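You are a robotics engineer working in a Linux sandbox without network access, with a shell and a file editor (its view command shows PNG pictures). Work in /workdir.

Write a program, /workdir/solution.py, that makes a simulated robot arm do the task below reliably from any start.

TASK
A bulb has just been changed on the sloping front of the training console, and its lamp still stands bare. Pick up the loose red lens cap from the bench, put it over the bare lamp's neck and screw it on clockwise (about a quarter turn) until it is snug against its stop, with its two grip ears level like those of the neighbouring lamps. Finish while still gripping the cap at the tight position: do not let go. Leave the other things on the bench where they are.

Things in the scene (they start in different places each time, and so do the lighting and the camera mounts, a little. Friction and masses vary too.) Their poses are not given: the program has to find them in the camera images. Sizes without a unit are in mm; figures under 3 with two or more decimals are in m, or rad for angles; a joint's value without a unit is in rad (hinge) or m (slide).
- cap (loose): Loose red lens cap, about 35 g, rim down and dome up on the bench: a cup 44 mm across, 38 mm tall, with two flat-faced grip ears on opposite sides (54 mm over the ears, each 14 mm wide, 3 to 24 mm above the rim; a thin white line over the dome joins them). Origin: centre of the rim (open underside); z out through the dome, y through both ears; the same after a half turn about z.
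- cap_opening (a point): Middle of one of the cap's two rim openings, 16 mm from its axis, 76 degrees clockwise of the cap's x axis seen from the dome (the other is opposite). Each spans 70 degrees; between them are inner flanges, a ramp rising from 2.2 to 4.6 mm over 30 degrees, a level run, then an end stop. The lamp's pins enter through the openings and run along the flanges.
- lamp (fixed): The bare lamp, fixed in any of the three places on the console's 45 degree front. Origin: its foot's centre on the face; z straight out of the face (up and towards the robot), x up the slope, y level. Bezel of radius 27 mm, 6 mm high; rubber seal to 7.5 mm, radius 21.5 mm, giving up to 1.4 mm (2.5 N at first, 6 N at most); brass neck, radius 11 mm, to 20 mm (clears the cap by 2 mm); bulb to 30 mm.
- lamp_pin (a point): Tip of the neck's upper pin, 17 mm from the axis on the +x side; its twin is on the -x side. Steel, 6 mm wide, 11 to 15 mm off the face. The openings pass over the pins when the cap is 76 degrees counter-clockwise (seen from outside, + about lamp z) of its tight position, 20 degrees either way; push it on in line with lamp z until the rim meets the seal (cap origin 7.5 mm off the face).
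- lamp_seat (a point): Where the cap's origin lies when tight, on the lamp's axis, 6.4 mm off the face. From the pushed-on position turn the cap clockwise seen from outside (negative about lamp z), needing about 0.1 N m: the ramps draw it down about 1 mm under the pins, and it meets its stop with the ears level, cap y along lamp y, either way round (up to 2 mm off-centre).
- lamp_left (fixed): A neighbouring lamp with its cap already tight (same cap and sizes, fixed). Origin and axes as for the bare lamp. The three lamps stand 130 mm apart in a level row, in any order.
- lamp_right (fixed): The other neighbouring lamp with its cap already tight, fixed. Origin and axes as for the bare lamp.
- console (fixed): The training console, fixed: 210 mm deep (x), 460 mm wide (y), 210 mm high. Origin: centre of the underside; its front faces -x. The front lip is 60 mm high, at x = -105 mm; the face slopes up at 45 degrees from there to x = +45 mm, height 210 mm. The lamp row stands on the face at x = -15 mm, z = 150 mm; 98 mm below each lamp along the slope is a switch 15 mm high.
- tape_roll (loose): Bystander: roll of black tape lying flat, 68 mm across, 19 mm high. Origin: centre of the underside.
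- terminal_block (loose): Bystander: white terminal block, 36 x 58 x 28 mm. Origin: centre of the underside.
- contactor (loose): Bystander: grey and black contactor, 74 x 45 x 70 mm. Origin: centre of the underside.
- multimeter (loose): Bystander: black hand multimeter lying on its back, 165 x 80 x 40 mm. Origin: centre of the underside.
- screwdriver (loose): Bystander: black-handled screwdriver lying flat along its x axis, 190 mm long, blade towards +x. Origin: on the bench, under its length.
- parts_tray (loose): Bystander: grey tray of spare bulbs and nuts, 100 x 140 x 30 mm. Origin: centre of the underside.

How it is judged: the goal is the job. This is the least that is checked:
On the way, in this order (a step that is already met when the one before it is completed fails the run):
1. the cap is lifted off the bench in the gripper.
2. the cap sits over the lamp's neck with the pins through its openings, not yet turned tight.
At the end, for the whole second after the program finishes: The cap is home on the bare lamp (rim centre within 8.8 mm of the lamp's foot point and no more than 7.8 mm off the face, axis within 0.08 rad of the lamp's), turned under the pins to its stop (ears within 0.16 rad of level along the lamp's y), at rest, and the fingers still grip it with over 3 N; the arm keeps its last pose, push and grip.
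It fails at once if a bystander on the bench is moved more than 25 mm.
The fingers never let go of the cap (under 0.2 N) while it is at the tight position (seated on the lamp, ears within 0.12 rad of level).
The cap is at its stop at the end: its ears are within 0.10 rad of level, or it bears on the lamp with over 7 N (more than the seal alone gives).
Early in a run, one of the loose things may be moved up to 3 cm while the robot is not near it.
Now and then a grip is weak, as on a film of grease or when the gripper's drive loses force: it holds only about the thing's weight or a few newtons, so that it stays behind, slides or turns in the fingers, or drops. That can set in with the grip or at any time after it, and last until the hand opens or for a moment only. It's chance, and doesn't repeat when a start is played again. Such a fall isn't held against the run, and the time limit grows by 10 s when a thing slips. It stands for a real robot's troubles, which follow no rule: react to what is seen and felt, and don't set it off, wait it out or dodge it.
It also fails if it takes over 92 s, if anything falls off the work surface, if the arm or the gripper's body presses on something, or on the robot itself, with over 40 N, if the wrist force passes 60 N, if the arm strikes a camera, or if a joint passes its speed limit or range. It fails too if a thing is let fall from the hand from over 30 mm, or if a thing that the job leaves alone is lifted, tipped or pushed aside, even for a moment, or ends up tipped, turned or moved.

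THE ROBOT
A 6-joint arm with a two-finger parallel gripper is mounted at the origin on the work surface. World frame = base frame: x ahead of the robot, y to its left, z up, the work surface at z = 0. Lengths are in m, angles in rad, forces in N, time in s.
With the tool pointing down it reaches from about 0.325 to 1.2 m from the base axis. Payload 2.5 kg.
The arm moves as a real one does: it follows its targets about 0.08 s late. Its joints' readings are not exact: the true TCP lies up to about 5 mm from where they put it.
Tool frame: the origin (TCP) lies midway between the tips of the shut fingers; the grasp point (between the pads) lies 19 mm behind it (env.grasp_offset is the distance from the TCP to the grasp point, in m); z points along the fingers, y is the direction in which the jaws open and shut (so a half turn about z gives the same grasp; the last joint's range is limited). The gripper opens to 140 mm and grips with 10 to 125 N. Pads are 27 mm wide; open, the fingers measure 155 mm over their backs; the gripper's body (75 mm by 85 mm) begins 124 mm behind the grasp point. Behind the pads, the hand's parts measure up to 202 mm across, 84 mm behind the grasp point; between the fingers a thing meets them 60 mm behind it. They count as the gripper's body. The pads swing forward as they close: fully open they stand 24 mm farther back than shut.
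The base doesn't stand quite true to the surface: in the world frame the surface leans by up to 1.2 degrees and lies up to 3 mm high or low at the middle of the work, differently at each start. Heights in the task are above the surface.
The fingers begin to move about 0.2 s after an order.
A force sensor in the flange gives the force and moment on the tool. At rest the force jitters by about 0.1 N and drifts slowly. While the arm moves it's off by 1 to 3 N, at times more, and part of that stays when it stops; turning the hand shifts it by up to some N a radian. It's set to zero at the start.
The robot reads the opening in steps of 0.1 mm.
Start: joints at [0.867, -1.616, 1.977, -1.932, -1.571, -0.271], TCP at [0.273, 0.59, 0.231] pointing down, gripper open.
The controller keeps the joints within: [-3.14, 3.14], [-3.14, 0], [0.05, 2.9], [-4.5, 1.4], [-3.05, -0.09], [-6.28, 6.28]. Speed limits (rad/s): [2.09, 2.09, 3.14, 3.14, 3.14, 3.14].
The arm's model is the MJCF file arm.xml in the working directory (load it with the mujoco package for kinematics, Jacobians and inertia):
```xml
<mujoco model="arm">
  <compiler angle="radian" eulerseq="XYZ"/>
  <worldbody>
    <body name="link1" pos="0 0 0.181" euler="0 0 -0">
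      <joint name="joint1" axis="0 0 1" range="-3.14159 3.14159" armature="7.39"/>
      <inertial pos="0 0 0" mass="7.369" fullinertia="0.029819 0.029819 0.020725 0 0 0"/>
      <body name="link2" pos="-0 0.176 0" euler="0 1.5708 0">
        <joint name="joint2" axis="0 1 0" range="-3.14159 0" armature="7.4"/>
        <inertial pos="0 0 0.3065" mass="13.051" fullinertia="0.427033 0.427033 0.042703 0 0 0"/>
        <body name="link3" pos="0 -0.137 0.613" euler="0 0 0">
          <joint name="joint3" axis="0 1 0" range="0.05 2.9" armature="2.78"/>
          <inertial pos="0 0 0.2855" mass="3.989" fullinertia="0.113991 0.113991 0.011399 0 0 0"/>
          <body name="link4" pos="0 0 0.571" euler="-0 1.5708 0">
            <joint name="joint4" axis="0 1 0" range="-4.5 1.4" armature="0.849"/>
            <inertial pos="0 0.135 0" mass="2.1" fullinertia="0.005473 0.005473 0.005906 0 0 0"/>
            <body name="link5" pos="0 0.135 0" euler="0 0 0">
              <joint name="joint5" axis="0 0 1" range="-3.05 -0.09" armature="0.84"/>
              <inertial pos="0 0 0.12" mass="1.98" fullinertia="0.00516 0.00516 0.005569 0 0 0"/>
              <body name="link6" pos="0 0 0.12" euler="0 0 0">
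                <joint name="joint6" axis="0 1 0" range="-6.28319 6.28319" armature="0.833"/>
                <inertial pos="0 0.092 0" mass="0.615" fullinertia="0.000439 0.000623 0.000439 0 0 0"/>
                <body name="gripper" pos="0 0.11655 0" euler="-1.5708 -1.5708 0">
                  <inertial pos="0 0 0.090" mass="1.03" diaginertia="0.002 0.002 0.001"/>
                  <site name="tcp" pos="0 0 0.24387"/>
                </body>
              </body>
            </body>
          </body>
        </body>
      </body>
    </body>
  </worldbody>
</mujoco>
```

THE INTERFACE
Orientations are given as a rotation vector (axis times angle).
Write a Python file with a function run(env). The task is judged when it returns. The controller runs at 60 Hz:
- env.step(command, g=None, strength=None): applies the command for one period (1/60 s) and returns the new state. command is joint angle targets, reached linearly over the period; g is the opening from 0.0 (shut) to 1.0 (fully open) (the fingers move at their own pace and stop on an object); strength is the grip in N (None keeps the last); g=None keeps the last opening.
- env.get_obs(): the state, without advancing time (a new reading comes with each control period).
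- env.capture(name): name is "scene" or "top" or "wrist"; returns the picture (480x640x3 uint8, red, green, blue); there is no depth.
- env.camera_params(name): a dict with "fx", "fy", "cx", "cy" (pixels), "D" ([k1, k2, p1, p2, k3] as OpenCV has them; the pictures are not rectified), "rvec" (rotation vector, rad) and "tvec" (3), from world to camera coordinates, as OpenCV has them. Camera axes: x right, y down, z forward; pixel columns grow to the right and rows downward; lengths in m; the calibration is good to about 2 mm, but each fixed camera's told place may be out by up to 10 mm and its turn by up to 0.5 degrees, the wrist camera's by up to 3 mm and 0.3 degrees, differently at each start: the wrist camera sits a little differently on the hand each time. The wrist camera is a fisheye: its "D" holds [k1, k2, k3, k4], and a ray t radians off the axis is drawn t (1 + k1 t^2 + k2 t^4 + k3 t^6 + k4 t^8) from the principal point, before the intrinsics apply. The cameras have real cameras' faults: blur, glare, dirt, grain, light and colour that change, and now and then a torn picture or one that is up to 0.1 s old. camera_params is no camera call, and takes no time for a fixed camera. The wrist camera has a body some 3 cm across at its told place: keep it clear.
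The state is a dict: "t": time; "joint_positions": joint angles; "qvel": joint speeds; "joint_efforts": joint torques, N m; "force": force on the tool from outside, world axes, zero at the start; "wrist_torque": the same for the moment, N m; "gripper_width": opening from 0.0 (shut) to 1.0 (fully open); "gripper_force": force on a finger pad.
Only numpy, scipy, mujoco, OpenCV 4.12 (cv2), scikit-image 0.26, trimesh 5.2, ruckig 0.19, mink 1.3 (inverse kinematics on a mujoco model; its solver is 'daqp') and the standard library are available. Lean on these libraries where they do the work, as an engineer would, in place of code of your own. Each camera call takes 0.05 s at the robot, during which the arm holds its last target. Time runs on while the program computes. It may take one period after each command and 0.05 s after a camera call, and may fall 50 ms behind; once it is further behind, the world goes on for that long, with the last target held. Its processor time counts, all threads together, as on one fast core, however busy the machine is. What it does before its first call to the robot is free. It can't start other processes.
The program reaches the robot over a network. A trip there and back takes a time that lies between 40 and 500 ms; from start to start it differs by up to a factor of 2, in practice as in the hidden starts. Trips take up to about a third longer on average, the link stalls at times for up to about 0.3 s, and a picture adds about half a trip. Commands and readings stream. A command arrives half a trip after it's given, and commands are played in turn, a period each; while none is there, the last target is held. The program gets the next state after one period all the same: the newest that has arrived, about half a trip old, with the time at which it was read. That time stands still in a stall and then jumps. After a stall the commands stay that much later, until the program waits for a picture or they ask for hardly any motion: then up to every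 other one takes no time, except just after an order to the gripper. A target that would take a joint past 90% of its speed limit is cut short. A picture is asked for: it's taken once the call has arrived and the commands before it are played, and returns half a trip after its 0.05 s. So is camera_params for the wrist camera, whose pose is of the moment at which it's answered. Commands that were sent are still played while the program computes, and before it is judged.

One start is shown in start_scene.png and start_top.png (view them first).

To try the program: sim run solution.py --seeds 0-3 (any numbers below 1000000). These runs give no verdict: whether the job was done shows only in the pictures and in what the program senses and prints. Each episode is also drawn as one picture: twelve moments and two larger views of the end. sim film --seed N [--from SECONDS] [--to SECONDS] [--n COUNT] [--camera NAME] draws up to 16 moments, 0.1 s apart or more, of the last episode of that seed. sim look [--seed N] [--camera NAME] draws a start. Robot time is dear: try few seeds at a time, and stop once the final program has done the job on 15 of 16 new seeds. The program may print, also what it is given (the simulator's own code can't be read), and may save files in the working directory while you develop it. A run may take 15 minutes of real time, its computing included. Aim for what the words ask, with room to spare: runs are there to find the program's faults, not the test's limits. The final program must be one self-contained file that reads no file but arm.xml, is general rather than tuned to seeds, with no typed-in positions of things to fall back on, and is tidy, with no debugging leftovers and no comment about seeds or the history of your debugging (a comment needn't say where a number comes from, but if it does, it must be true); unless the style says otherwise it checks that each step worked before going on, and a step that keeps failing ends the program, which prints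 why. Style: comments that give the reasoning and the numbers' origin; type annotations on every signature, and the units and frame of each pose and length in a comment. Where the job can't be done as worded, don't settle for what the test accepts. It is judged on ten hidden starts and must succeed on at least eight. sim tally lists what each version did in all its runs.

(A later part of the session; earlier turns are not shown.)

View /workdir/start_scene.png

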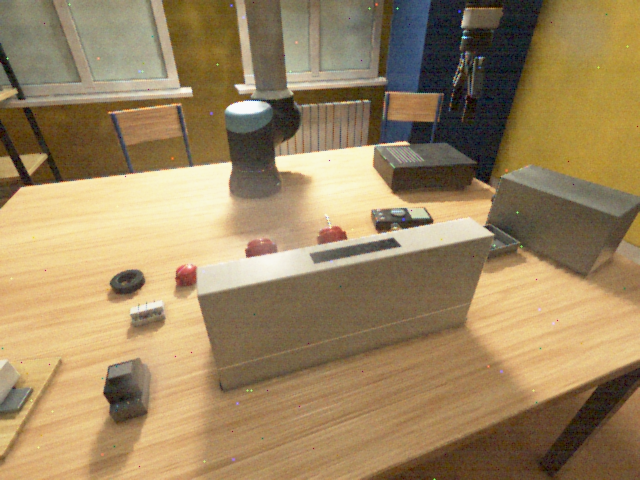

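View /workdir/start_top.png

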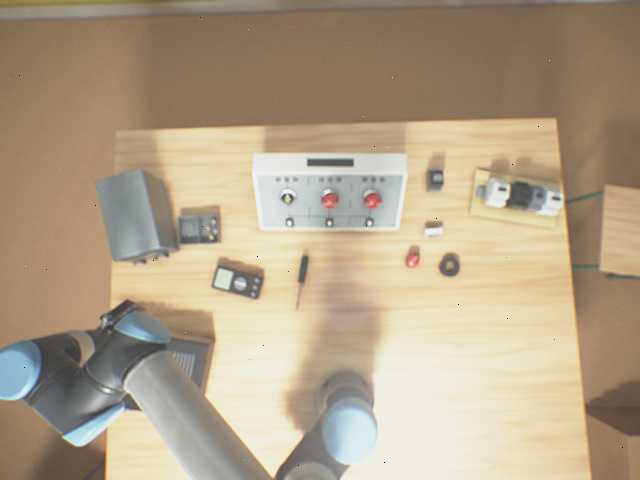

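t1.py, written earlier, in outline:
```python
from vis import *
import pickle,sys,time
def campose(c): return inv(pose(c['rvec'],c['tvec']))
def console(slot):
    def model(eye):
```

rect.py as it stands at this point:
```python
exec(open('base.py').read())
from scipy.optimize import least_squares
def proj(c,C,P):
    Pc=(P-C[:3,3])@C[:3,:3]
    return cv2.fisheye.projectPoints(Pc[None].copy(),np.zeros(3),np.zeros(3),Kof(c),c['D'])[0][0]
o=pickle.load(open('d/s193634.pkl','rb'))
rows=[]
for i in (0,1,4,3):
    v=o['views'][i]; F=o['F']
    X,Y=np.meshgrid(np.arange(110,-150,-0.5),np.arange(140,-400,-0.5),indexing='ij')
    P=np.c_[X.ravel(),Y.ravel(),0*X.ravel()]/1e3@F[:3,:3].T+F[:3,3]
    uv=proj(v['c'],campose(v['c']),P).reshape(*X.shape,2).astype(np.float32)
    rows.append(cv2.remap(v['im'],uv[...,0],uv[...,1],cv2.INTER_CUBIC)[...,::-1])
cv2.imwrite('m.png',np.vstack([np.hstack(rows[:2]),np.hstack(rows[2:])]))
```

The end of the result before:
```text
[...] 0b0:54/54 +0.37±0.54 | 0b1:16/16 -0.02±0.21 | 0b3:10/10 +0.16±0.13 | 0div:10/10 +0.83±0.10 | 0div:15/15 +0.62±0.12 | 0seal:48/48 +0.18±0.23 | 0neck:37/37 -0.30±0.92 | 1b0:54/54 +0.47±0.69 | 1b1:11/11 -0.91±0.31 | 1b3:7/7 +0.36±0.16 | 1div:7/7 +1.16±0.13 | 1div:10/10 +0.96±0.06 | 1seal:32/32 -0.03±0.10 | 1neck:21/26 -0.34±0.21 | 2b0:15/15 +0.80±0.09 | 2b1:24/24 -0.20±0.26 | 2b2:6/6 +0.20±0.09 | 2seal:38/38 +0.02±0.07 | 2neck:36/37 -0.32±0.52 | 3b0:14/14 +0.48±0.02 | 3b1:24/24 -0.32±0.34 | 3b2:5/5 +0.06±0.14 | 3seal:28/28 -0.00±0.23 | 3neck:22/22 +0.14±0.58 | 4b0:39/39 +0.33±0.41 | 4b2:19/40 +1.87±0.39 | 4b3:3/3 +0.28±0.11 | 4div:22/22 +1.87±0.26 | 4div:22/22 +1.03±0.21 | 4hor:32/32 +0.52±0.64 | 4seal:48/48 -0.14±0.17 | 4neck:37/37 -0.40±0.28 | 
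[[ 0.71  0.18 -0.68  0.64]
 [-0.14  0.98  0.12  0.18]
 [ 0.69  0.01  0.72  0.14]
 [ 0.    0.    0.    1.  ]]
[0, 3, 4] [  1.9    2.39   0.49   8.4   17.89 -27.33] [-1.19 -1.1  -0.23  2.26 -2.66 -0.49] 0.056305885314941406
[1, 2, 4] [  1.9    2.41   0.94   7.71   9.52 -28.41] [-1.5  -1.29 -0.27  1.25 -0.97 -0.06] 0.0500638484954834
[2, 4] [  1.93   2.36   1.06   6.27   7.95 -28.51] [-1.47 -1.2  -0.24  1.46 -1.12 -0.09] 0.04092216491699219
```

```bash
cd /workdir; cat > t2.py <<'E'
from t1 import *
import t1
D=dict(top=.081,bot=-.121,side=.222,div=.065,hor=-.074,zp=0.0,seal=.0215)
def console(slot,D):
    def model(eye):
        o=np.array([0,-slot*0.13,D['zp']])
        c=[(D['top'],-D['side'],0),(D['top'],D['side'],0),(D['bot'],D['side'],0),(D['bot'],-D['side'],0)]
        es=[curve(line(c[i],c[(i+1)%4])[1:-1]+o,'grey','rise',0.08,2.0,tag=f'b{i}') for i in range(4)]
        es+=[curve(line((.068,y,0),(-.104,y,0))+o,'grey','dark',0.03,2.0,tag='div') for y in (-D['div'],D['div'])]
        es+=[curve(line((D['hor'],-.125,0),(D['hor'],.125,0))+o,'grey','dark',0.03,2.0,tag='hor')]
        es+=[curve(line((-.032,y,0),(-.07,y,0),.004)+o,'grey','dark',0.03,2.0,tag='v') for y in (-.13,0,.13)]
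        es+=[curve(ring(D['seal'],.007),'grey','rise',0.1,1.0,tag='seal')]
        es+=[Edge(*outline([NECK],eye),'brass','fall',0.03,20.0,tag='neck')]
        return es
    return model
S=[]
for f in sys.argv[1:]:
    o=pickle.load(open(f,'rb')); lens=Lens(o['cw'])
    X=inv(o['views'][0]['T'])@campose(o['views'][0]['c'])
    vs=[View(v['im'],lens,v['T'],v['w']*0.14) for v in o['views'][:5]]
    O,M,r,st,da=fit(vs[:1],console(1,D),o['F'],[.02,.02,.02,.02,.02,.05],X,[0]*6,[14,8,4,2])
    S.append((vs,O,X))
def cost(x,show=False):
    d=dict(D); 
    for k,v in zip(['top','bot','side','hor','zp'],x): d[k]=D[k]+v*1e-3
    c=0
    for vs,O1,X in S:
        O,M,r,st,da=fit(vs,console(1,d),O1,[.02,.02,.02,.05,.05,.05],X,[.002]*3+[.004]*3,[6,3,3])
        c+=np.log1p((r/.5)**2).mean()
        if show: report(r,st,da,vs,O,M); print(O,difference(X,M)*1e3,d)
    return c
from scipy.optimize import minimize
r=minimize(cost,np.zeros(5),method='Nelder-Mead',options=dict(initial_simplex=np.vstack([np.zeros(5),np.eye(5)*1.5]),maxfev=250));print(r.x,r.fun);cost(r.x,True)
E
python t2.py d/s1936*.pkl
```

```text
[-2.47 -0.13  1.1  -0.95  1.  ] 0.9769224954795941
0b0:54/54 +0.38±0.10 | 0b1:0/15 +0.00±0.00 | 0b3:12/12 +1.54±0.09 | 0div:12/12 +0.05±0.10 | 0div:16/16 +0.21±0.18 | 0v:6/6 +0.10±0.05 | 0v:6/6 +0.25±0.02 | 0seal:40/48 -0.18±0.44 | 0neck:37/37 -0.02±0.95 | 1b0:54/54 -0.01±0.10 | 1b1:0/11 +0.00±0.00 | 1b3:9/9 +1.57±0.04 | 1div:8/8 +0.06±0.03 | 1div:11/11 -0.04±0.07 | 1seal:33/38 -0.15±0.38 | 1neck:36/37 +0.90±1.57 | 2b0:15/15 +0.12±0.04 | 2b1:0/23 +0.00±0.00 | 2b2:5/5 +0.19±0.06 | 2v:2/2 +0.04±0.03 | 2seal:27/30 +0.03±0.13 | 2neck:24/24 +1.07±0.73 | 3b0:13/13 -0.03±0.04 | 3b1:0/23 +0.00±0.00 | 3b2:4/4 +0.40±0.02 | 3seal:17/22 +0.05±0.09 | 3neck:14/14 +0.96±0.98 | 4b0:39/39 -0.02±0.08 | 4b2:42/43 +0.14±0.06 | 4div:22/22 +0.23±0.12 | 4div:22/22 +0.07±0.05 | 4hor:32/32 +0.10±0.06 | 4v:10/10 +0.28±0.13 | 4v:10/10 +0.11±0.04 | 4v:10/10 +0.08±0.02 | 4seal:48/48 -0.00±0.29 | 4neck:32/36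 +0.76±1.15 | 
[[ 0.71 -0.18 -0.68  0.61]
 [ 0.12  0.98 -0.12  0.24]
 [ 0.69  0.    0.72  0.14]
 [ 0.    0.    0.    1.  ]] [0.56 0.57 0.21 2.02 2.87 0.5 ] {'top': np.float64(0.07852643027008818), 'bot': np.float64(-0.12113178811120733), 'side': np.float64(0.22309616028221652), 'div': 0.065, 'hor': np.float64(-0.0749542662592668), 'zp': np.float64(0.0010049173708704875), 'seal': 0.0215}
0b0:54/54 -0.02±0.11 | 0b1:6/15 +3.24±0.06 | 0b3:10/10 +1.75±0.07 | 0div:10/10 +0.07±0.15 | 0div:15/15 +0.21±0.13 | 0v:4/4 +0.14±0.04 | 0v:4/4 +0.22±0.02 | 0seal:48/48 +0.26±0.18 | 0neck:37/37 -0.19±0.78 | 1b0:54/54 -0.19±0.20 | 1b1:0/9 +0.00±0.00 | 1b3:7/7 +2.20±0.05 | 1div:7/7 -0.30±0.06 | 1div:10/10 -0.00±0.06 | 1seal:31/31 +0.16±0.20 | 1neck:24/24 -0.04±0.41 | 2b0:15/15 -0.01±0.06 | 2b1:0/23 +0.00±0.00 | 2b2:6/6 -0.15±0.04 | 2v:10/10 -0.14±0.06 | 2seal:36/36 +0.19±0.15 | 2neck:33/33 -0.32±0.26 | 3b0:14/14 -0.17±0.11 | 3b1:0/23 +0.00±0.00 | 3b2:5/5 -0.07±0.03 | 3seal:27/27 +0.11±0.29 | 3neck:20/20 -0.04±0.49 | 4b0:38/38 -0.19±0.13 | 4b2:40/40 +0.07±0.09 | 4b3:1/1 +1.98±0.00 | 4div:22/22 +0.17±0.04 | 4div:22/22 +0.10±0.21 | 4hor:32/32 +0.22±0.17 | 4v:10/10 +0.38±0.06 | 4v:10/10 +0.09±0.05 | 4v:10/10 -0.03±0.05 | 4seal:48/48 +0.14±0.13 | 4neck:37/37 -0.20±0.32 | 
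[[ 0.7   0.17 -0.7   0.64]
 [-0.13  0.99  0.11  0.18]
 [ 0.71  0.01  0.71  0.15]
 [ 0.    0.    0.    1.  ]] [-0.97 -0.77 -0.08  0.96 -2.29 -0.25] {'top': np.float64(0.07852643027008818), 'bot': np.float64(-0.12113178811120733), 'side': np.float64(0.22309616028221652), 'div': 0.065, 'hor': np.float64(-0.0749542662592668), 'zp': np.float64(0.0010049173708704875), 'seal': 0.0215}
```

```bash
cd /workdir; sed -i 's/^D=dict.*/D=dict(top=.0785,bot=-.121,side=.218,div=.065,hor=-.075,zp=0.001,seal=.0215)/; s/np.eye(5)\*1.5/np.eye(5)*.5/' t2.py; python t2.py d/s1936*.pkl
```

```text
[ 0.09  0.26  0.79  0.   -0.38] 0.7346273846576059
0b0:53/53 +0.37±0.11 | 0b1:15/15 +0.22±0.07 | 0b3:12/12 +0.11±0.08 | 0div:12/12 +0.01±0.10 | 0div:16/16 +0.18±0.21 | 0v:6/6 -0.02±0.04 | 0v:6/6 +0.20±0.01 | 0seal:40/48 -0.24±0.42 | 0neck:37/37 -0.02±0.92 | 1b0:53/53 +0.01±0.10 | 1b1:11/11 -0.06±0.05 | 1b3:9/9 +0.25±0.03 | 1div:8/8 +0.04±0.02 | 1div:11/11 +0.02±0.06 | 1seal:33/38 -0.10±0.33 | 1neck:36/37 +0.91±1.60 | 2b0:14/14 +0.03±0.02 | 2b1:23/23 +0.07±0.06 | 2b2:4/4 -0.11±0.02 | 2v:2/2 +0.04±0.03 | 2seal:26/30 +0.02±0.12 | 2neck:24/24 +1.06±0.84 | 3b0:13/13 -0.17±0.03 | 3b1:23/23 +0.06±0.06 | 3b2:3/3 +0.10±0.03 | 3seal:17/22 +0.02±0.07 | 3neck:14/14 +0.95±1.05 | 4b0:39/39 -0.03±0.07 | 4b2:41/41 +0.06±0.06 | 4div:22/22 +0.15±0.08 | 4div:22/22 +0.07±0.05 | 4hor:32/32 +0.01±0.04 | 4v:10/10 +0.13±0.06 | 4v:10/10 +0.09±0.03 | 4v:10/10 +0.10±0.02 | 4seal:48/48 -0.03±0.34 | 4neck:32/36 +0.67±1.12 | 
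[[ 0.72 -0.17 -0.68  0.61]
 [ 0.12  0.98 -0.12  0.24]
 [ 0.69  0.    0.73  0.15]
 [ 0.    0.    0.    1.  ]] [0.78 0.65 0.13 2.29 2.19 0.3 ] {'top': np.float64(0.0785886987630852), 'bot': np.float64(-0.12073891582355928), 'side': np.float64(0.21878809962640197), 'div': 0.065, 'hor': np.float64(-0.07499899124279576), 'zp': np.float64(0.0006180637936070942), 'seal': 0.0215}
0b0:53/53 +0.03±0.07 | 0b1:15/15 +0.07±0.05 | 0b3:10/10 +0.05±0.08 | 0div:10/10 +0.12±0.16 | 0div:15/15 +0.25±0.14 | 0v:4/4 +0.14±0.04 | 0v:4/4 +0.26±0.02 | 0seal:48/48 +0.29±0.18 | 0neck:37/37 -0.17±0.87 | 1b0:53/53 -0.10±0.10 | 1b1:10/10 -0.20±0.07 | 1b3:7/7 +0.56±0.04 | 1div:7/7 -0.18±0.07 | 1div:10/10 +0.06±0.07 | 1seal:30/30 +0.22±0.17 | 1neck:24/24 -0.03±0.41 | 2b0:15/15 +0.03±0.05 | 2b1:23/23 -0.18±0.09 | 2b2:6/6 -0.26±0.03 | 2v:10/10 -0.01±0.04 | 2seal:36/36 +0.26±0.17 | 2neck:32/32 -0.31±0.25 | 3b0:13/13 -0.16±0.08 | 3b1:23/23 -0.23±0.15 | 3b2:5/5 -0.18±0.06 | 3seal:27/27 +0.11±0.29 | 3neck:20/20 +0.02±0.45 | 4b0:38/38 -0.19±0.06 | 4b2:39/39 -0.01±0.10 | 4b3:2/2 +0.13±0.04 | 4div:22/22 +0.14±0.05 | 4div:22/22 +0.06±0.12 | 4hor:32/32 +0.04±0.12 | 4v:10/10 +0.34±0.07 | 4v:10/10 +0.04±0.05 | 4v:10/10 +0.01±0.04 | 4seal:48/48 +0.19±0.12 | 4neck:37/37 -0.20±0.29 | 
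[[ 0.7   0.17 -0.69  0.64]
 [-0.13  0.99  0.11  0.18]
 [ 0.7   0.02  0.71  0.15]
 [ 0.    0.    0.    1.  ]] [-0.87 -0.54 -0.11  1.32 -2.55 -0.34] {'top': np.float64(0.0785886987630852), 'bot': np.float64(-0.12073891582355928), 'side': np.float64(0.21878809962640197), 'div': 0.065, 'hor': np.float64(-0.07499899124279576), 'zp': np.float64(0.0006180637936070942), 'seal': 0.0215}
```

```bash
cd /workdir; cat > t3.py <<'E'
from t1 import *
exec(open('t2.py').read().split('S=[]')[0].split('import t1')[1])
D.update(top=.0786,bot=-.1208,side=.2188,zp=.0006)
def capm(rb=.0218,rd=.021,zs=.026,p=1.0):
    a=np.linspace(0,np.pi/2,8)
    body=np.vstack([ring(rb,0,32),ring(rb,zs-.002,32)]+[ring(rd*np.cos(t)**p,zs+(.038-zs)*np.sin(t)**p,32) for t in a[:-1]]+[[[0,0,.038]]])
    ears=[np.array(list(itertools.product((-.007,.007),(s*.02,s*.027),(.003,.024)))) for s in (-1,1)]
    y=np.linspace(-.017,.017,18); stripe=np.c_[0*y,y,zs+(.038-zs)*np.sqrt(1-(y/rd)**2)+.0003]
    def model(eye):
        return [Edge(*outline([body]+ears,eye),'red','fall',0.04,1.0,tag='sil'),curve(stripe,'green','light',0.08,0.7,tag='line')]
    return model
def draw(v,M,O,model,s=6,h=36):
    cam=inv(v.hand@M)@O; c=v.lens.project(apply(cam,np.array([[0,0,.02]])))[0].astype(int)
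    im=cv2.resize(cv2.getRectSubPix(v.im,(2*h+1,2*h+1),tuple(map(float,c)))[...,::-1],None,fx=s,fy=s,interpolation=cv2.INTER_CUBIC)
    for e in model(inv(cam)[:3,3]):
        for p in v.lens.project(apply(cam,e.points)): cv2.circle(im,tuple(((p-c+h+.5)*s-.5).astype(int)),1,(0,255,0),-1)
        for p in match(v,M,O,e,3)[1]: cv2.circle(im,tuple(((p-c+h+.5)*s-.5).astype(int)),1,(255,255,0),-1)
    return im
if __name__=='__main__':
  rows=[]
  for f,yaw in zip(sys.argv[1:],(-.6,1.1)):
    o=pickle.load(open(f,'rb')); lens=Lens(o['cw'])
    X=inv(o['views'][0]['T'])@campose(o['views'][0]['c'])
    vs=[View(v['im'],lens,v['T'],v['w']*0.14) for v in o['views']]
    O,M,r,st,da=fit(vs[:1],console(1,D),o['F'],[.02,.02,.02,.02,.02,.05],X,[0]*6,[14,8,4,2])
    O,M,r,st,da=fit(vs[:5],console(1,D),O,[.02,.02,.02,.05,.05,.05],X,[.002]*3+[.004]*3,[6,3,2])
    m=capm()
    row=[draw(vs[1],M,O@shift(0,-.26,.0064),m),draw(vs[4],M,O@shift(0,-.13,.0064),m)]
    v=vs[5]; n,lab,stt,ce=cv2.connectedComponentsWithStats(cv2.morphologyEx((v.layers['red']>.15).astype(np.uint8),cv2.MORPH_CLOSE,np.ones((7,7))))
    k=np.argmin(norm(ce[1:]-[340,240],axis=1))+1; C=v.hand@M; ray=C[:3,:3]@lens.rays(ce[k])[0]; p=C[:3,3]+ray*(0.02-C[2,3])/ray[2]
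    Oc,_,r,st,da=fit(vs[5:],m,shift(p[0],p[1],0)@turn(z=yaw),[.01,.01,.01,.01,.01,.5],M,[0]*6,[8,4,2,2])
    report(r,st,da,vs,O,M); print(Oc[:3,3]*1e3,Oc[:3,2],p)
    for i in (5,6,7):
        print(difference(Oc,fit([vs[i]],m,Oc,[.01,.01,.01,0,0,.5],M,[0]*6,[4,2,2])[0])*1e3)
    row+=[draw(vs[i],M,Oc,m) for i in (6,7)]
    rows.append(np.hstack(row))
  cv2.imwrite('m.png',np.vstack(rows))
E
python t3.py d/s1936*.pkl
```

View /workdir/m.png

```text
0sil:65/76 +0.18±0.49 | 0line:17/17 +0.05±0.02 | 1sil:61/78 +0.22±0.61 | 1line:17/17 -0.30±0.21 | 2sil:67/74 +0.40±0.60 | 2line:17/17 +0.05±0.06 | 
[ 571.24 -340.06   -3.56] [ 0.01 -0.01  1.  ] [ 0.57 -0.34  0.02]
[ -0.3   -3.31 -10.33   0.     0.     2.46]
[ 0.03 -3.3  -9.23 -0.    0.   13.33]
[-0.46  1.04 -4.15  0.    0.   -1.73]
0sil:65/78 +0.61±0.65 | 0line:17/17 +0.04±0.08 | 1sil:62/75 +0.39±0.46 | 1line:17/17 +0.16±0.13 | 2sil:50/61 +0.83±0.95 | 2line:17/17 -0.04±0.15 | 
[ 454.03 -353.29   -9.  ] [-0.   -0.01  1.  ] [ 0.46 -0.35  0.02]
[ -1.43   2.82 -10.25  -0.    -0.    -1.13]
[-1.3   2.1  -7.01  0.   -0.    9.78]
[  1.42   0.97  -5.8   -0.    -0.   -17.24]
```

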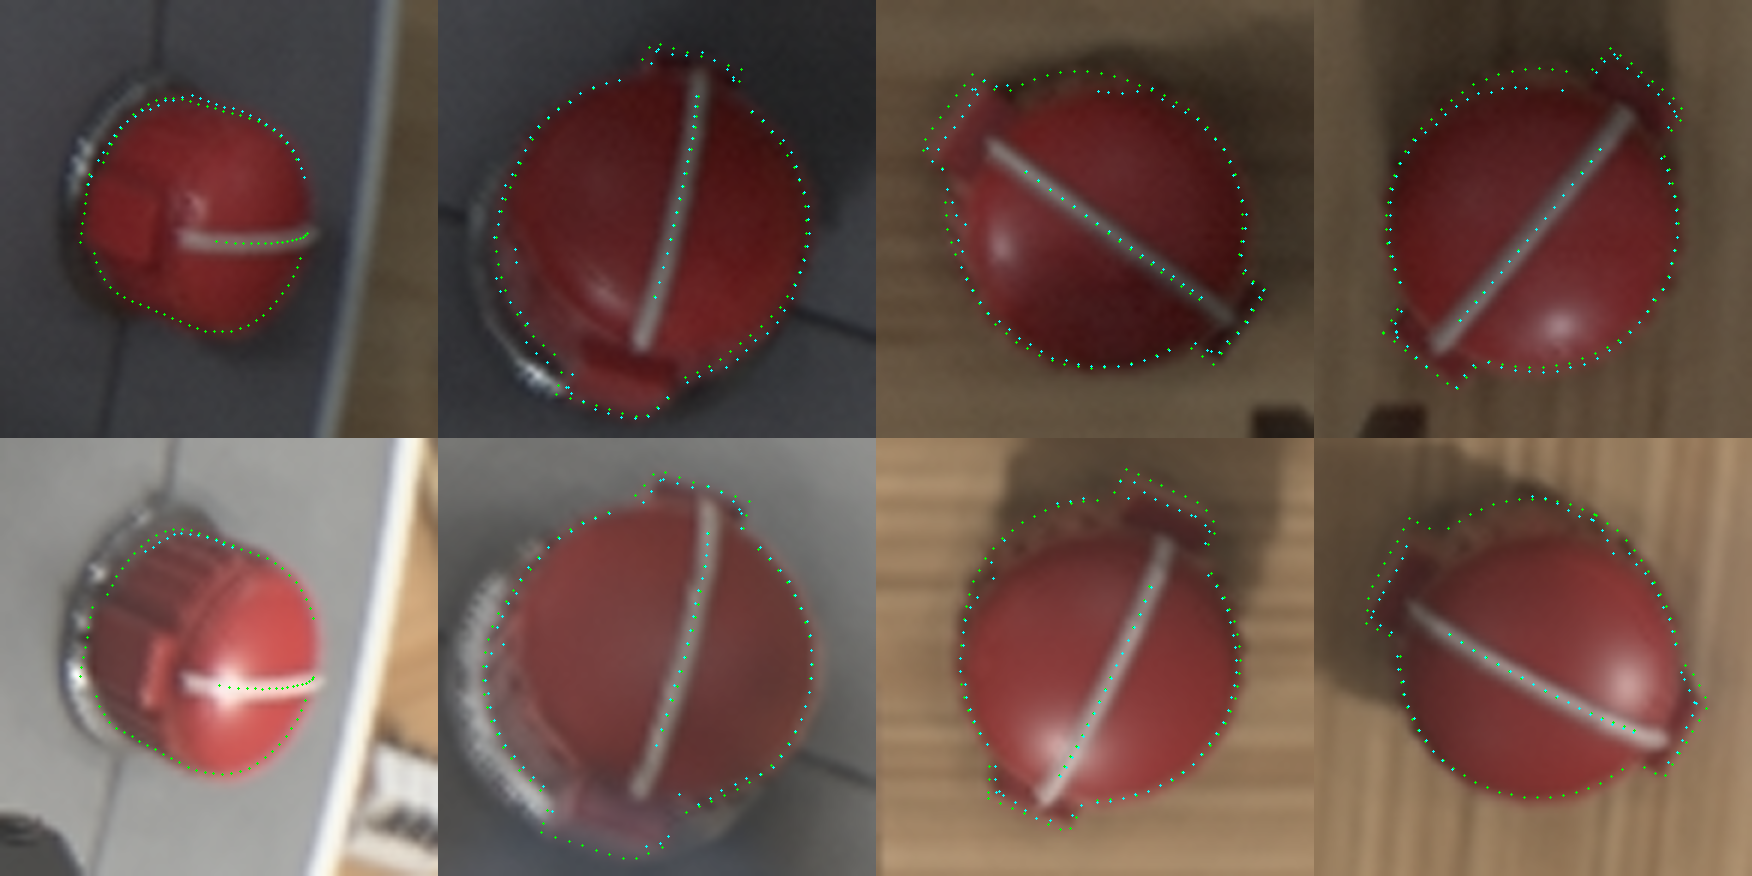

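```bash
cd /workdir; cat > solution.py <<'E'
"""Put the loose red lens cap on the console's bare lamp and turn it to its stop."""
from __future__ import annotations

import itertools
from collections.abc import Callable, Sequence
from dataclasses import dataclass
from typing import Any

import cv2
import mink
import mujoco
import numpy as np
import ruckig
from numpy.linalg import inv, norm
from scipy.interpolate import CubicSpline
from scipy.optimize import least_squares
from scipy.spatial.transform import Rotation

Array = np.ndarray
Pose = np.ndarray  # 4x4 homogeneous transform, translation in m

MM = 1e-3
PERIOD = 1 / 60  # s
JOINT_SPEEDS = np.array([2.09, 2.09, 3.14, 3.14, 3.14, 3.14])  # rad/s, the limits
FULL_OPENING = 140 * MM

LAMP_PITCH = 130 * MM
LAMP_HEIGHT = 150 * MM
SLOPE = np.pi / 4
SEAL_TOP = 7.5 * MM
SEAT = 6.4 * MM
ENTRY_ANGLE = np.radians(76)
EAR_SPAN = 54 * MM
CAP_MIDDLE = np.array([0, 0, 20 * MM])

GRIP = 40.0
PICK_OPENING = 76 * MM
STANDOFF = 80 * MM


class Failure(Exception):
    """A step did not work."""


class GripLost(Failure):
    """The cap is no longer firmly where it was gripped."""


# ---------------------------------------------------------------- geometry

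def pose(rotvec: Sequence[float], position: Sequence[float]) -> Pose:
    out = np.eye(4)
    out[:3, :3] = cv2.Rodrigues(np.array(rotvec, float))[0]
    out[:3, 3] = position
    return out


def shift(x: float = 0.0, y: float = 0.0, z: float = 0.0) -> Pose:
    return pose((0, 0, 0), (x, y, z))


def turn(x: float = 0.0, y: float = 0.0, z: float = 0.0) -> Pose:
    return pose((x, y, z), (0, 0, 0))


def nudge(twist: Array) -> Pose:
    return pose(twist[3:], twist[:3])


def difference(a: Pose, b: Pose) -> Array:
    step = inv(a) @ b
    return np.r_[step[:3, 3], Rotation.from_matrix(step[:3, :3]).as_rotvec()]


def apply(frame: Pose, points: Array) -> Array:
    return points @ frame[:3, :3].T + frame[:3, 3]


FLIP = turn(x=np.pi)
HELD = shift(z=4 * MM) @ FLIP


# ---------------------------------------------------------------- pictures

class Lens:
    def __init__(self, params: dict[str, Any]) -> None:
        self.matrix = np.array([[params["fx"], 0, params["cx"]], [0, params["fy"], params["cy"]], [0, 0, 1]])
        self.distortion = np.array(params["D"], float)
        self.model = cv2.fisheye if len(self.distortion) == 4 else cv2
        self.told_pose = inv(pose(params["rvec"], params["tvec"]))

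    def project(self, points: Array) -> Array:
        zero = np.zeros(3)
        points = np.ascontiguousarray(points.reshape(1, -1, 3))
        return self.model.projectPoints(points, zero, zero, self.matrix, self.distortion)[0].reshape(-1, 2)

    def ray(self, pixel: Array) -> Array:
        flat = self.model.undistortPoints(np.array(pixel, float).reshape(1, 1, 2), self.matrix, self.distortion)
        return np.r_[flat.ravel(), 1.0]


class View:
    def __init__(self, picture: Array, lens: Lens, carrier: Pose, opening: float | None = None) -> None:
        self.picture = picture
        self.lens, self.carrier, self.opening = lens, carrier, opening
        red, green, blue = cv2.split(cv2.GaussianBlur(picture.astype(np.float32), (0, 0), 0.7))
        self.layers = {
            "grey": (red + green + blue) / 3 + 10,
            "green": green + 10,
            "red": red - 2 * green + np.minimum(blue, green + 0.15 * red),
        }

    def sample(self, layer: str, pixels: Array) -> Array:
        pixels = pixels.astype(np.float32)
        return cv2.remap(self.layers[layer], pixels[..., 0], pixels[..., 1], cv2.INTER_CUBIC,
                         borderMode=cv2.BORDER_REPLICATE)

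    def sees(self, points: Array, mount: Pose) -> Array:
        pixels = self.lens.project(apply(inv(mount), points))
        seen = ((pixels > 8) & (pixels < (631, 471))).all(axis=1)
        if self.opening is not None:
            eye = mount[:3, 3]
            tips = 4 * MM - 24 * MM * (self.opening / FULL_OPENING) ** 2.5
            for side in (-16 * MM, 0.0, 16 * MM):
                part = (side - eye[0]) / (points[:, 0] - eye[0])
                _, y, z = (eye + part[:, None] * (points - eye)).T
                solid = (z < tips) & ((abs(y) > self.opening / 2 - 3 * MM) | (z < -70 * MM))
                seen &= ~((part > 0) & (part < 1) & solid)
        return seen

    def red_blobs(self, mount: Pose, height: float) -> list[tuple[Array, float]]:
        redness = self.layers["red"] / (3 * self.layers["grey"])
        mask = cv2.morphologyEx((redness > 0.15).astype(np.uint8), cv2.MORPH_OPEN, np.ones((3, 3)))
        mask = cv2.morphologyEx(mask, cv2.MORPH_CLOSE, np.ones((7, 7)))
        _, _, stats, centres = cv2.connectedComponentsWithStats(mask)
        camera = self.carrier @ mount
        blobs = []
        for area, centre in zip(stats[1:, cv2.CC_STAT_AREA], centres[1:]):
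            ray = camera[:3, :3] @ self.lens.ray(centre)
            point = camera[:3, 3] + ray * (height - camera[2, 3]) / min(ray[2], -1e-6)
            width = 2 * np.sqrt(area / np.pi) * norm(point - camera[:3, 3]) / self.lens.matrix[0, 0]
            if 20 * MM < width < 75 * MM:
                blobs.append((point, width))
        return sorted(blobs, key=lambda blob: -blob[1])


# ---------------------------------------------------------------- models

@dataclass
class Edge:
    points: Array
    ahead: Array
    layer: str
    kind: str
    floor: float
    sigma: float


Model = Callable[[Array], list[Edge]]


def curve(points: Array) -> tuple[Array, Array]:
    return (points[1:] + points[:-1]) / 2, points[1:]


def ring(radius: float, z: float, count: int = 48) -> Array:
    angle = np.linspace(0, 2 * np.pi, count + 1)
    return np.c_[radius * np.cos(angle), radius * np.sin(angle), np.full(count + 1, z)]


def outline(solids: list[Array], eye: Array) -> tuple[Array, Array]:
    sight = solids[0].mean(axis=0) - eye
    basis = Rotation.align_vectors([sight], [[0, 0, 1]])[0].as_matrix()

    def flat(points: Array) -> Array:
        local = (points - eye) @ basis
        return (local[:, :2] / local[:, 2:] * norm(sight) / MM).astype(np.float32)

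    hulls = [solid[cv2.convexHull(flat(solid), clockwise=True, returnPoints=False)[:, 0]] for solid in solids]
    polygons = [flat(hull) for hull in hulls]
    points, ahead = [], []
    for hull, own in zip(hulls, polygons):
        arc = np.r_[0, np.cumsum(norm(np.roll(own, -1, axis=0) - own, axis=1))]
        at = np.arange(0, arc[-1], 2.0)
        before, here, after = (
            np.stack([np.interp(at + offset, arc[:-1], axis, period=arc[-1]) for axis in hull.T], axis=1)
            for offset in (-0.3, 0.0, 0.3))
        outer = [all(cv2.pointPolygonTest(other, point.tolist(), True) < -1 for other in polygons if other is not own)
                 for point in flat(here)]
        points.append(here[outer])
        ahead.append((here + after - before)[outer])
    return np.vstack(points), np.vstack(ahead)


def panel_lines(slot: int, ends: list[tuple[float, float, float, float]]) -> tuple[Array, Array]:
    pieces = []
    for x0, y0, x1, y1 in ends:
        points = np.linspace((x0, y0, 0.6), (x1, y1, 0.6), int(np.hypot(x1 - x0, y1 - y0) / 8) + 2) * MM
        pieces.append(curve(points - (0, slot * LAMP_PITCH, 0)))
    return np.vstack([piece[0] for piece in pieces]), np.vstack([piece[1] for piece in pieces])


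def console_edges(slot: int) -> list[Edge]:
    top, bottom, side = 78.6, -120.8, 218.8
    border = [(top, -210, top, 210), (70, side, -112, side), (bottom, 210, bottom, -210), (-112, -side, 70, -side)]
    printed = [(68, y, -104, y) for y in (-65, 65)] + [(-75, -125, -75, 125)]
    printed += [(-32, y, -70, y) for y in (-130, 0, 130)]
    return [
        Edge(*panel_lines(slot, border), "grey", "rise", 0.08, 2.0),
        Edge(*curve(ring(21.5 * MM, 7 * MM)), "grey", "rise", 0.10, 1.0),
        Edge(*panel_lines(slot, printed), "grey", "dark", 0.03, 2.0),
    ]


CAP_SOLIDS = [np.vstack([ring(22 * MM, 0, 32)] + [
    ring(22 * MM * np.cos(angle), 26 * MM + 12 * MM * np.sin(angle), 32) for angle in np.linspace(0, 1.5, 8)])]
CAP_SOLIDS += [np.array(list(itertools.product((-7, 7), (20 * side, 27 * side), (3, 24)))) * MM for side in (-1, 1)]
STRIPE = Edge(*curve(np.array([(0, y, 26.3 + 12 * np.sqrt(1 - (y / 22) ** 2)) for y in range(-17, 18, 2)]) * MM),
              "green", "light", 0.08, 0.5)


def cap_edges(eye: Array) -> list[Edge]:
    return [STRIPE, Edge(*outline(CAP_SOLIDS, eye), "red", "fall", 0.12, 3.0)]


# ---------------------------------------------------------------- fitting

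def contrast(edge: Edge, across: Callable[[float], Array], level: Array) -> Array:
    if edge.kind in ("rise", "fall"):
        strength = (across(1) - across(-1)) * (1 if edge.kind == "rise" else -1)
    elif edge.kind == "dark":
        strength = (across(2) + across(-2)) / 2 - across(0) - abs(across(2) - across(-2)) / 4
    else:
        strength = across(0) - (across(2.5) + across(-2.5)) / 2
    return strength / (edge.floor * level)


def normals(view: View, points: Array, ahead: Array) -> tuple[Array, Array, Array]:
    pixels = view.lens.project(points)
    along = view.lens.project(ahead) - pixels
    along /= norm(along, axis=1, keepdims=True) + 1e-12
    return pixels, along, np.c_[-along[:, 1], along[:, 0]]


def support(view: View, mount: Pose, guesses: list[Pose], edge: Edge) -> Array:
    to_camera = inv(view.carrier @ mount)
    points, ahead = (np.vstack([apply(to_camera @ guess, part[::2]) for guess in guesses])
                     for part in (edge.points, edge.ahead))
    pixels, _, normal = (part.reshape(len(guesses), -1, 2) for part in normals(view, points, ahead))
    strength = contrast(edge, lambda step: view.sample(edge.layer, pixels + step * normal), view.sample("grey", pixels))
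    return np.clip(strength / 3, 0, 1).mean(axis=1)


@dataclass
class Matches:
    points: Array
    pixels: Array
    normal: Array
    sought: int


def match(view: View, mount: Pose, thing: Pose, edge: Edge, reach: float) -> Matches:
    to_carrier = inv(view.carrier) @ thing
    seen = view.sees(apply(to_carrier, edge.points), mount)
    if not seen.any():
        return Matches(np.zeros((0, 3)), np.zeros((0, 2)), np.zeros((0, 2)), 0)
    to_camera = inv(mount) @ to_carrier
    pixels, along, normal = normals(view, apply(to_camera, edge.points[seen]), apply(to_camera, edge.ahead[seen]))
    offsets = np.arange(-reach - 0.5, reach + 0.6, 0.5)
    grid = pixels[:, None] + offsets[:, None] * normal[:, None]

    def across(step: float) -> Array:
        return sum(view.sample(edge.layer, grid + (step * normal + k * along)[:, None]) for k in (-1, 0, 1)) / 3

    strength = contrast(edge, across, view.sample("grey", grid).mean(axis=1, keepdims=True))
    best = strength[:, 1:-1].argmax(axis=1) + 1
    before, peak, after = (strength[np.arange(len(best)), best + k] for k in (-1, 0, 1))
    good = (peak >= before) & (peak >= after) & (peak > 1)
    offset = offsets[best] + 0.25 * (before - after) / np.minimum(before - 2 * peak + after, -1e-9)
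    return Matches(edge.points[seen][good], (pixels + offset[:, None] * normal)[good], normal[good], int(seen.sum()))


def misses(view: View, mount: Pose, thing: Pose, found: Matches) -> Array:
    if not len(found.points):
        return np.zeros(0)
    pixels = view.lens.project(apply(inv(view.carrier @ mount) @ thing, found.points))
    return ((pixels - found.pixels) * found.normal).sum(axis=1)


def agreement(view: View, mount: Pose, thing: Pose, model: Model) -> list[float]:
    shares = []
    for edge in model((inv(thing) @ view.carrier @ mount)[:3, 3]):
        found = match(view, mount, thing, edge, 2)
        shares.append(float((abs(misses(view, mount, thing, found)) < 1.2).sum() / max(found.sought, 1)))
    return shares


def fit(views: list[View], model: Model, thing: Pose, thing_sigma: Sequence[float], mount: Pose,
        reaches: Sequence[float], mount_sigma: Sequence[float] = (0,) * 6) -> tuple[Pose, Pose]:
    sigma = np.r_[thing_sigma, mount_sigma]
    free = sigma > 0

    def poses(x: Array) -> tuple[Pose, Pose]:
        twist = np.zeros(12)
        twist[free] = x * sigma[free]
        return thing @ nudge(twist[:6]), mount @ nudge(twist[6:])

    def residuals(x: Array, found: list[tuple[View, Edge, Matches]], scale: float) -> Array:
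        new_thing, new_mount = poses(x)
        out = [x]
        for view, edge, matches in found:
            miss = misses(view, new_mount, new_thing, matches) / scale
            out.append(np.sign(miss) * np.sqrt(np.log1p(miss ** 2)) * scale / edge.sigma)
        return np.concatenate(out)

    x = np.zeros(free.sum())
    for reach in reaches:
        now_thing, now_mount = poses(x)
        found = [(view, edge, match(view, now_mount, now_thing, edge, reach))
                 for view in views for edge in model((inv(now_thing) @ view.carrier @ now_mount)[:3, 3])]
        x = least_squares(residuals, x, args=(found, max(0.5, reach / 4)), max_nfev=6, ftol=1e-3).x
    return poses(x)


def read_overview(view: View) -> tuple[Pose, int, Array]:
    fixed = np.eye(4)
    dome = 28 * MM
    high = [point for point, _ in view.red_blobs(fixed, LAMP_HEIGHT + dome * np.cos(SLOPE))]
    candidates = []
    for right, left in itertools.permutations(high, 2):
        row = left - right
        for low_slot, high_slot, slot in ((-1, 0, 1), (-1, 1, 0), (0, 1, -1)):
            if row[1] > 0 and abs(norm(row) - (high_slot - low_slot) * LAMP_PITCH) < 20 * MM:
                middle = pose((0, 0, np.arctan2(-row[0], row[1])), (left + right) / 2) @ turn(y=-SLOPE)
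                lamp = middle @ shift(y=(slot - (low_slot + high_slot) / 2) * LAMP_PITCH, z=-dome)
                border = console_edges(slot)[:1]
                lamp, _ = fit([view], lambda _: border, lamp, (0.01, 0.01, 0, 0.03, 0, 0.03), fixed, (4, 3, 2))
                lamp = pose((0, 0, np.arctan2(-lamp[0, 1], lamp[1, 1])), lamp[:3, 3]) @ turn(y=-SLOPE)
                candidates.append((support(view, fixed, [lamp], border[0])[0], slot, lamp))
    if not candidates:
        raise Failure("no pair of capped lamps in the top picture")
    print("overview", [(round(float(c[0]), 2), c[1]) for c in candidates])
    _, slot, lamp = max(candidates, key=lambda candidate: candidate[0])
    return lamp, slot, loose_cap(view, fixed, lamp, slot)


def loose_cap(view: View, mount: Pose, lamp: Pose, slot: int) -> Array:
    eye = (view.carrier @ mount)[:3, 3]
    capped = [apply(lamp, np.array([0, (other - slot) * LAMP_PITCH, 28 * MM])) for other in (-1, 0, 1) if other != slot]
    for point, _ in view.red_blobs(mount, CAP_MIDDLE[2]):
        sight = (point - eye) / norm(point - eye)
        if all(norm(np.cross(dome - eye, sight)) > 35 * MM for dome in capped):
            return point
    raise Failure("the loose cap is not in the picture")


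# ---------------------------------------------------------------- the robot

class Robot:
    def __init__(self, env: Any) -> None:
        self.config = mink.Configuration(mujoco.MjModel.from_xml_path("arm.xml"))
        self.task = mink.FrameTask("tcp", "site", position_cost=1.0, orientation_cost=1.0)
        self.env = env
        self.state = env.get_obs()
        self.joints = np.array(self.state["joint_positions"])
        self.target = self.forward(self.joints)

    def forward(self, joints: Array) -> Pose:
        self.config.update(joints)
        return self.config.get_transform_frame_to_world("tcp", "site").as_matrix()

    def inverse(self, hand: Pose, near: Array) -> Array:
        self.config.update(near)
        self.task.set_target(mink.SE3.from_matrix(hand))
        for _ in range(20):
            step = mink.solve_ik(self.config, [self.task], 1.0, "daqp", damping=1e-8)
            self.config.integrate_inplace(step, 1.0)
            if abs(step).max() < 1e-4:
                break
        if norm(self.task.compute_error(self.config)) > 1e-3:
            raise Failure("a pose is out of the arm's reach")
        return self.config.q.copy()

    @property
    def hand(self) -> Pose:
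        return self.forward(np.array(self.state["joint_positions"]))

    @property
    def opening(self) -> float:
        return self.state["gripper_width"] * FULL_OPENING

    def step(self, hand: Pose | None = None) -> None:
        if hand is not None:
            self.joints, self.target = self.inverse(hand, self.joints), hand
        self.state = self.env.step(self.joints)

    def hold(self, seconds: float) -> None:
        for _ in range(round(seconds / PERIOD)):
            self.step()

    def settle(self) -> None:
        for _ in range(round(2.0 / PERIOD)):
            self.step()
            if abs(self.state["joint_positions"] - self.joints).max() < 3e-4 and abs(self.state["qvel"]).max() < 0.01:
                return

    def order_fingers(self, opening: float) -> None:
        self.state = self.env.step(self.joints, g=opening / FULL_OPENING, strength=GRIP)

    def move(self, goal: Pose, speed: float = 0.5, spin: float = 2.0, ramp: float = 0.35) -> None:
        twist = difference(self.target, goal)
        knots = np.linspace(0, 1, 4 + int(norm(twist[:3]) / 0.04 + norm(twist[3:]) / 0.2))
        path = [self.joints]
        for part in knots[1:]:
            path.append(self.inverse(self.target @ nudge(part * twist), path[-1]))
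        spline = CubicSpline(knots, path)
        length = max(norm(twist[:3]) / speed, norm(twist[3:]) / spin,
                     (abs(spline(knots, 1)) / (0.65 * JOINT_SPEEDS)).max(), 1e-3)
        plan, timing = ruckig.InputParameter(1), ruckig.Trajectory(1)
        plan.target_position = [length]
        plan.max_velocity, plan.max_acceleration, plan.max_jerk = [1.0], [1 / ramp], [7 / ramp]
        ruckig.Ruckig(1).calculate(plan, timing)
        for time in np.arange(PERIOD, timing.duration + PERIOD, PERIOD):
            self.joints = spline(timing.at_time(min(time, timing.duration))[0][0] / length)
            self.step()
        self.target = goal

    def wrench(self) -> Array:
        return np.r_[self.state["force"], self.state["wrist_torque"]]

    def mean_wrench(self, count: int = 10) -> Array:
        readings = []
        for _ in range(count):
            self.step()
            readings.append(self.wrench())
        return np.mean(readings, axis=0)


# ---------------------------------------------------------------- the job

class Job:
    def __init__(self, env: Any) -> None:
        self.env = env
        self.robot = Robot(env)
        self.top = Lens(env.camera_params("top"))
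        self.wrist = Lens(env.camera_params("wrist"))
        self.mount = inv(self.robot.target) @ self.wrist.told_pose
        self.held = HELD

    def say(self, *text: Any) -> None:
        print(f"[{self.robot.state['t']:5.1f} s]", *text)

    def overview(self) -> View:
        return View(cv2.medianBlur(self.env.capture("top"), 3), self.top, self.top.told_pose)

    def look(self) -> View:
        self.robot.hold(0.25)
        picture = self.env.capture("wrist")
        self.robot.step()
        return View(picture, self.wrist, self.robot.target, self.robot.opening)

    def survey_lamp(self) -> None:
        edges = console_edges(self.slot)
        model = lambda _: edges
        sigma = (0.01, 0.01, 0.01, 0.02, 0.02, 0.02)
        self.robot.move(self.lamp @ shift(z=STANDOFF) @ FLIP)
        view = self.look()
        steps = np.arange(-30, 31, 3) * MM
        guesses = [self.lamp @ shift(x, y) for x in steps for y in steps]
        score = sum(support(view, self.mount, guesses, edge) for edge in edges[:2])
        lamp, _ = fit([view], model, guesses[score.argmax()], sigma, self.mount, (10, 6, 3, 2))
        self.say("first", difference(self.lamp, lamp) * 1e3, agreement(view, self.mount, lamp, model))
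        views = [view]
        for angle in (-ENTRY_ANGLE, ENTRY_ANGLE):
            self.robot.move(lamp @ shift(z=30 * MM) @ turn(z=angle) @ FLIP)
            views.append(self.look())
        self.lamp, mount = fit(views, model, lamp, sigma, self.mount, (6, 3, 2), (0.002,) * 3 + (0.004,) * 3)
        self.say("lamp", difference(lamp, self.lamp) * 1e3, difference(self.mount, mount) * 1e3,
                 [np.array(agreement(view, mount, self.lamp, model)) for view in views], self.lamp[:3, 3])
        self.mount = mount
        self.bench = self.lamp @ turn(y=SLOPE) @ shift(z=-LAMP_HEIGHT)
        self.robot.move(self.lamp @ shift(z=STANDOFF) @ turn(z=ENTRY_ANGLE) @ FLIP)

    def on_bench(self, point: Array) -> Pose:
        x, y, _ = apply(inv(self.bench), point)
        return self.bench @ shift(x, y)

    def clear_above(self, place: Pose) -> Pose:
        off_face = apply(inv(self.lamp), place[:3, 3])[2]
        return place @ shift(z=max(0.12, (STANDOFF - off_face) / np.cos(SLOPE)))

    def find_cap(self, spot: Array) -> Pose:
        self.robot.move(self.clear_above(self.on_bench(spot)) @ FLIP)
        self.robot.order_fingers(PICK_OPENING)
        self.robot.move(self.on_bench(spot) @ shift(x=-0.11, z=0.10) @ FLIP)
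        first = self.look()
        place = self.on_bench(loose_cap(first, self.mount, self.lamp, self.slot))
        guesses = [place @ turn(z=yaw) @ shift(x=x) for yaw in np.radians(np.arange(-90, 90, 4))
                   for x in np.arange(-9, 10, 1.5) * MM]
        cap = guesses[support(first, self.mount, guesses, STRIPE).argmax()]
        cap, _ = fit([first], cap_edges, cap, (0.005, 0.005, 0.002, 0, 0, 0.1), self.mount, (6, 3, 2))
        self.say("cap1", difference(place, cap) * 1e3, agreement(first, self.mount, cap, cap_edges))
        views = [first]
        for x, z in ((-0.11, 0.10), (0, 0.055)):
            self.robot.move(cap @ shift(x=x, z=z) @ FLIP)
            views.append(self.look())
        new, _ = fit(views, cap_edges, cap, (0.005, 0.005, 0.005, 0, 0, 0.1), self.mount, (5, 3, 2))
        self.say("cap", difference(cap, new) * 1e3, [np.array(agreement(view, self.mount, new, cap_edges)) for view in views])
        return new

    def in_hand(self) -> Pose:
        view = self.look()
        guess = view.carrier @ self.held
        for sigma in ((0.003, 0.0005, 0.005, 0, 0.1, 0.01), (0.003, 0.0003, 0.0003, 0, 0, 0.01)):
            cap, _ = fit([view], cap_edges, guess, sigma, self.mount, (5, 3, 2))
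            self.say("in hand", difference(view.carrier @ HELD, cap) * 1e3, agreement(view, self.mount, cap, cap_edges), self.robot.opening, self.robot.state["gripper_force"])
        return inv(view.carrier) @ cap

    def pick(self, cap: Pose) -> None:
        robot = self.robot
        robot.move(cap @ inv(HELD), speed=0.1)
        robot.order_fingers(0.0)
        robot.hold(1.2)
        robot.move(self.clear_above(cap) @ inv(HELD), speed=0.3)
        self.held = self.in_hand()

    def hand_for(self, height: float, angle: float) -> Pose:
        return self.lamp @ shift(z=height) @ turn(z=angle) @ inv(self.held)

    def cap_on_lamp(self) -> tuple[float, float]:
        twist = difference(self.lamp, self.robot.hand @ self.held)
        return twist[2], twist[5]

    def load(self) -> tuple[float, float, float]:
        force, moment = (self.robot.wrench() - self.tare).reshape(2, 3) @ self.lamp[:3, :3]
        return force[2], norm(force[:2]), moment[2]

    def put_on(self) -> None:
        robot = self.robot
        robot.move(self.hand_for(STANDOFF, ENTRY_ANGLE), speed=0.35, spin=1.5)
        robot.move(self.hand_for(36 * MM, ENTRY_ANGLE), speed=0.15)
        self.held = self.in_hand()
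        robot.move(self.hand_for(26 * MM, ENTRY_ANGLE), speed=0.03)
        robot.settle()
        self.tare = robot.mean_wrench()
        height = 26 * MM
        while self.load()[0] < 7 and height > 2 * MM:
            height = max(height - (5 if height > 9 * MM else 1) * MM * PERIOD, self.cap_on_lamp()[0] - 1.0 * MM)
            robot.step(self.hand_for(height, ENTRY_ANGLE))
        robot.hold(1.0)
        self.say("pushed", height, self.cap_on_lamp(), self.load())
        self.in_hand()
        angle = ENTRY_ANGLE
        while self.load()[2] < 0.4 and angle > -0.1:
            angle -= (0.4 if angle > 0.12 else 0.04) * PERIOD
            height += np.clip((self.load()[0] - 7) * 0.04, -0.5, 1) * MM * PERIOD
            robot.step(self.hand_for(height, angle))
        robot.hold(1.0)
        self.say("turned", height, angle, self.cap_on_lamp(), self.load())
        self.in_hand()

    def run(self) -> None:
        self.lamp, self.slot, spot = read_overview(self.overview())
        self.survey_lamp()
        self.pick(self.find_cap(spot))
        self.put_on()


def run(env: Any) -> None:
    np.set_printoptions(precision=2, suppress=True, linewidth=160)
    try:
        Job(env).run()
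    except Failure as failure:
        print("Stopped:", failure)
E
cat > wrap.py <<'E'

import pickle, time as _time, traceback
class Rec:
    def __init__(s,env): s.env=env; s.log=[]; s.pics=[]; s.cams={}; s.g=None
    def get_obs(s): return s.env.get_obs()
    def step(s,q,g=None,strength=None):
        o=s.env.step(q,g=g,strength=strength); s.log.append((np.array(q),g,o)); return o
    def capture(s,n):
        im=s.env.capture(n); s.pics.append((n,len(s.log),im)); return im
    def camera_params(s,n):
        s.cams[n]=s.env.camera_params(n); return s.cams[n]
_run=run
_jobs=[]
_init=Job.__init__
def _i(self,env): _jobs.append(self); _init(self,env)
Job.__init__=_i
def run(env):
    r=Rec(env)
    try: _run(r)
    except Exception: print(traceback.format_exc())
    name=f'd/r{int(_time.time()*100)%10000000}.pkl'; print(name)
    pickle.dump(dict(log=r.log,pics=r.pics,cams=r.cams,job={k:v for k,v in vars(_jobs[-1]).items() if isinstance(v,(np.ndarray,int,float))}),open(name,'wb'))
E
cat > dev.sh <<'E'
cat solution.py wrap.py $2 > dev.py; sim run dev.py --seeds $1
E
python - <<'E'
from solution import *
import pickle
for f in ('d/s193628.pkl','d/s193634.pkl'):
    o=pickle.load(open(f,'rb')); L=Lens(o['ct'])
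    l,s,c=read_overview(View(cv2.medianBlur(o['top'],3),L,L.told_pose)); print(difference(o['F'],l),s,c)
E
sh dev.sh 3
```

```text
overview [(0.9, 1), (0.46, -1)]
[-1.03384108e-02 -1.00370561e-03  2.73810656e-03  1.84956259e-02
  1.61781411e-16  1.84956259e-02] 1 [ 0.54239654 -0.31469875  0.02      ]
overview [(0.93, 1), (0.48, -1)]
[-5.25048296e-03  4.45565373e-04  2.40243017e-03 -1.60029123e-03
  1.61771573e-16 -1.60029123e-03] 1 [ 0.45169961 -0.36286646  0.02      ]
seed 3: ran (44.6 s, 0.12 s of it while the program computed)
  peaks (forces smoothed over 0.04 s; joint_speed as a share of its limit): {'wrist_N': 35.19, 'joint_speed': 0.65}
  printed:
    overview [(0.34, 1), (0.64, -1)]
    [  3.8 s] first [ -2.54   5.75   2.76  11.49 -14.44 -11.8 ] [1.0, 1.0, 0.9130434782608695]
    [  8.5 s] lamp [-1.04  0.49  0.3  -1.43  1.37  0.46] [-0.9   0.45  0.17 -1.99  1.    0.46] [array([1.  , 1.  , 0.91]), array([0.98, 1.  , 1.  ]), array([1., 1., 1.])] [ 0.61 -0.08  0.15]
    [ 12.0 s] cap1 [   1.91   -0.47   -0.33   -0.     -0.   1194.7 ] [1.0, 0.8441558441558441]
    [ 15.5 s] cap [ 0.23  0.79  4.12 -0.    0.    4.37] [array([1.  , 0.74]), array([1.  , 0.72]), array([1.  , 0.73])]
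    [ 19.4 s] in hand [-0.41 -0.01  0.27  0.   -5.43  0.02] [0.0, 0.7575757575757576] 0.051816 39.819570779800415
    [ 19.4 s] in hand [-0.48 -0.01  0.    0.    0.    0.03] [0.0, 0.7575757575757576] 0.051816 39.819570779800415
    [ 22.1 s] in hand [ 0.05  0.03 -0.57 -0.    1.68 -0.04] [0.0, 0.7058823529411765] 0.051816 39.83866989612579
    [ 22.1 s] in hand [ 0.16  0.01 -0.   -0.   -0.   -0.03] [0.0, 0.7352941176470589] 0.051816 39.83866989612579
    [ 33.5 s] pushed 0.007053677577865479 (np.float64(0.007264436829085674), np.float64(1.3267549018334623)) (np.float64(34.62752705257496), np.float64(7.711110683465995), np.float64(-0.04334320323044558))
    [ 34.3 s] in hand [ 0.05  0.02 -0.07 -0.   -2.48 -0.05] [0.0, 0.15151515151515152] 0.051816 42.5984001159668
    [ 34.3 s] in hand [ 0.02  0.01 -0.    0.   -0.   -0.03] [0.0, 0.15151515151515152] 0.051816 42.5984001159668
    [ 42.2 s] turned 0.007401083488572287 -0.034883101817641815 (np.float64(0.0074887161821567405), np.float64(-0.034326016694619654)) (np.float64(6.611817860983462), np.float64(0.24582676471825698), np.float64(0.6554145748104461))
    [ 43.0 s] in hand [ 0.03  0.01 -0.02 -0.   -4.64 -0.09] [0.0, 0.3333333333333333] 0.051816 40.33153474330902
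    [ 43.0 s] in hand [ 0.01  0.01 -0.    0.    0.   -0.09] [0.0, 0.3333333333333333] 0.051816 40.33153474330902
    d/r1989797.pkl
seed 3 drawn, picture: /workdir/pics/film_4_3.png
1 run
```

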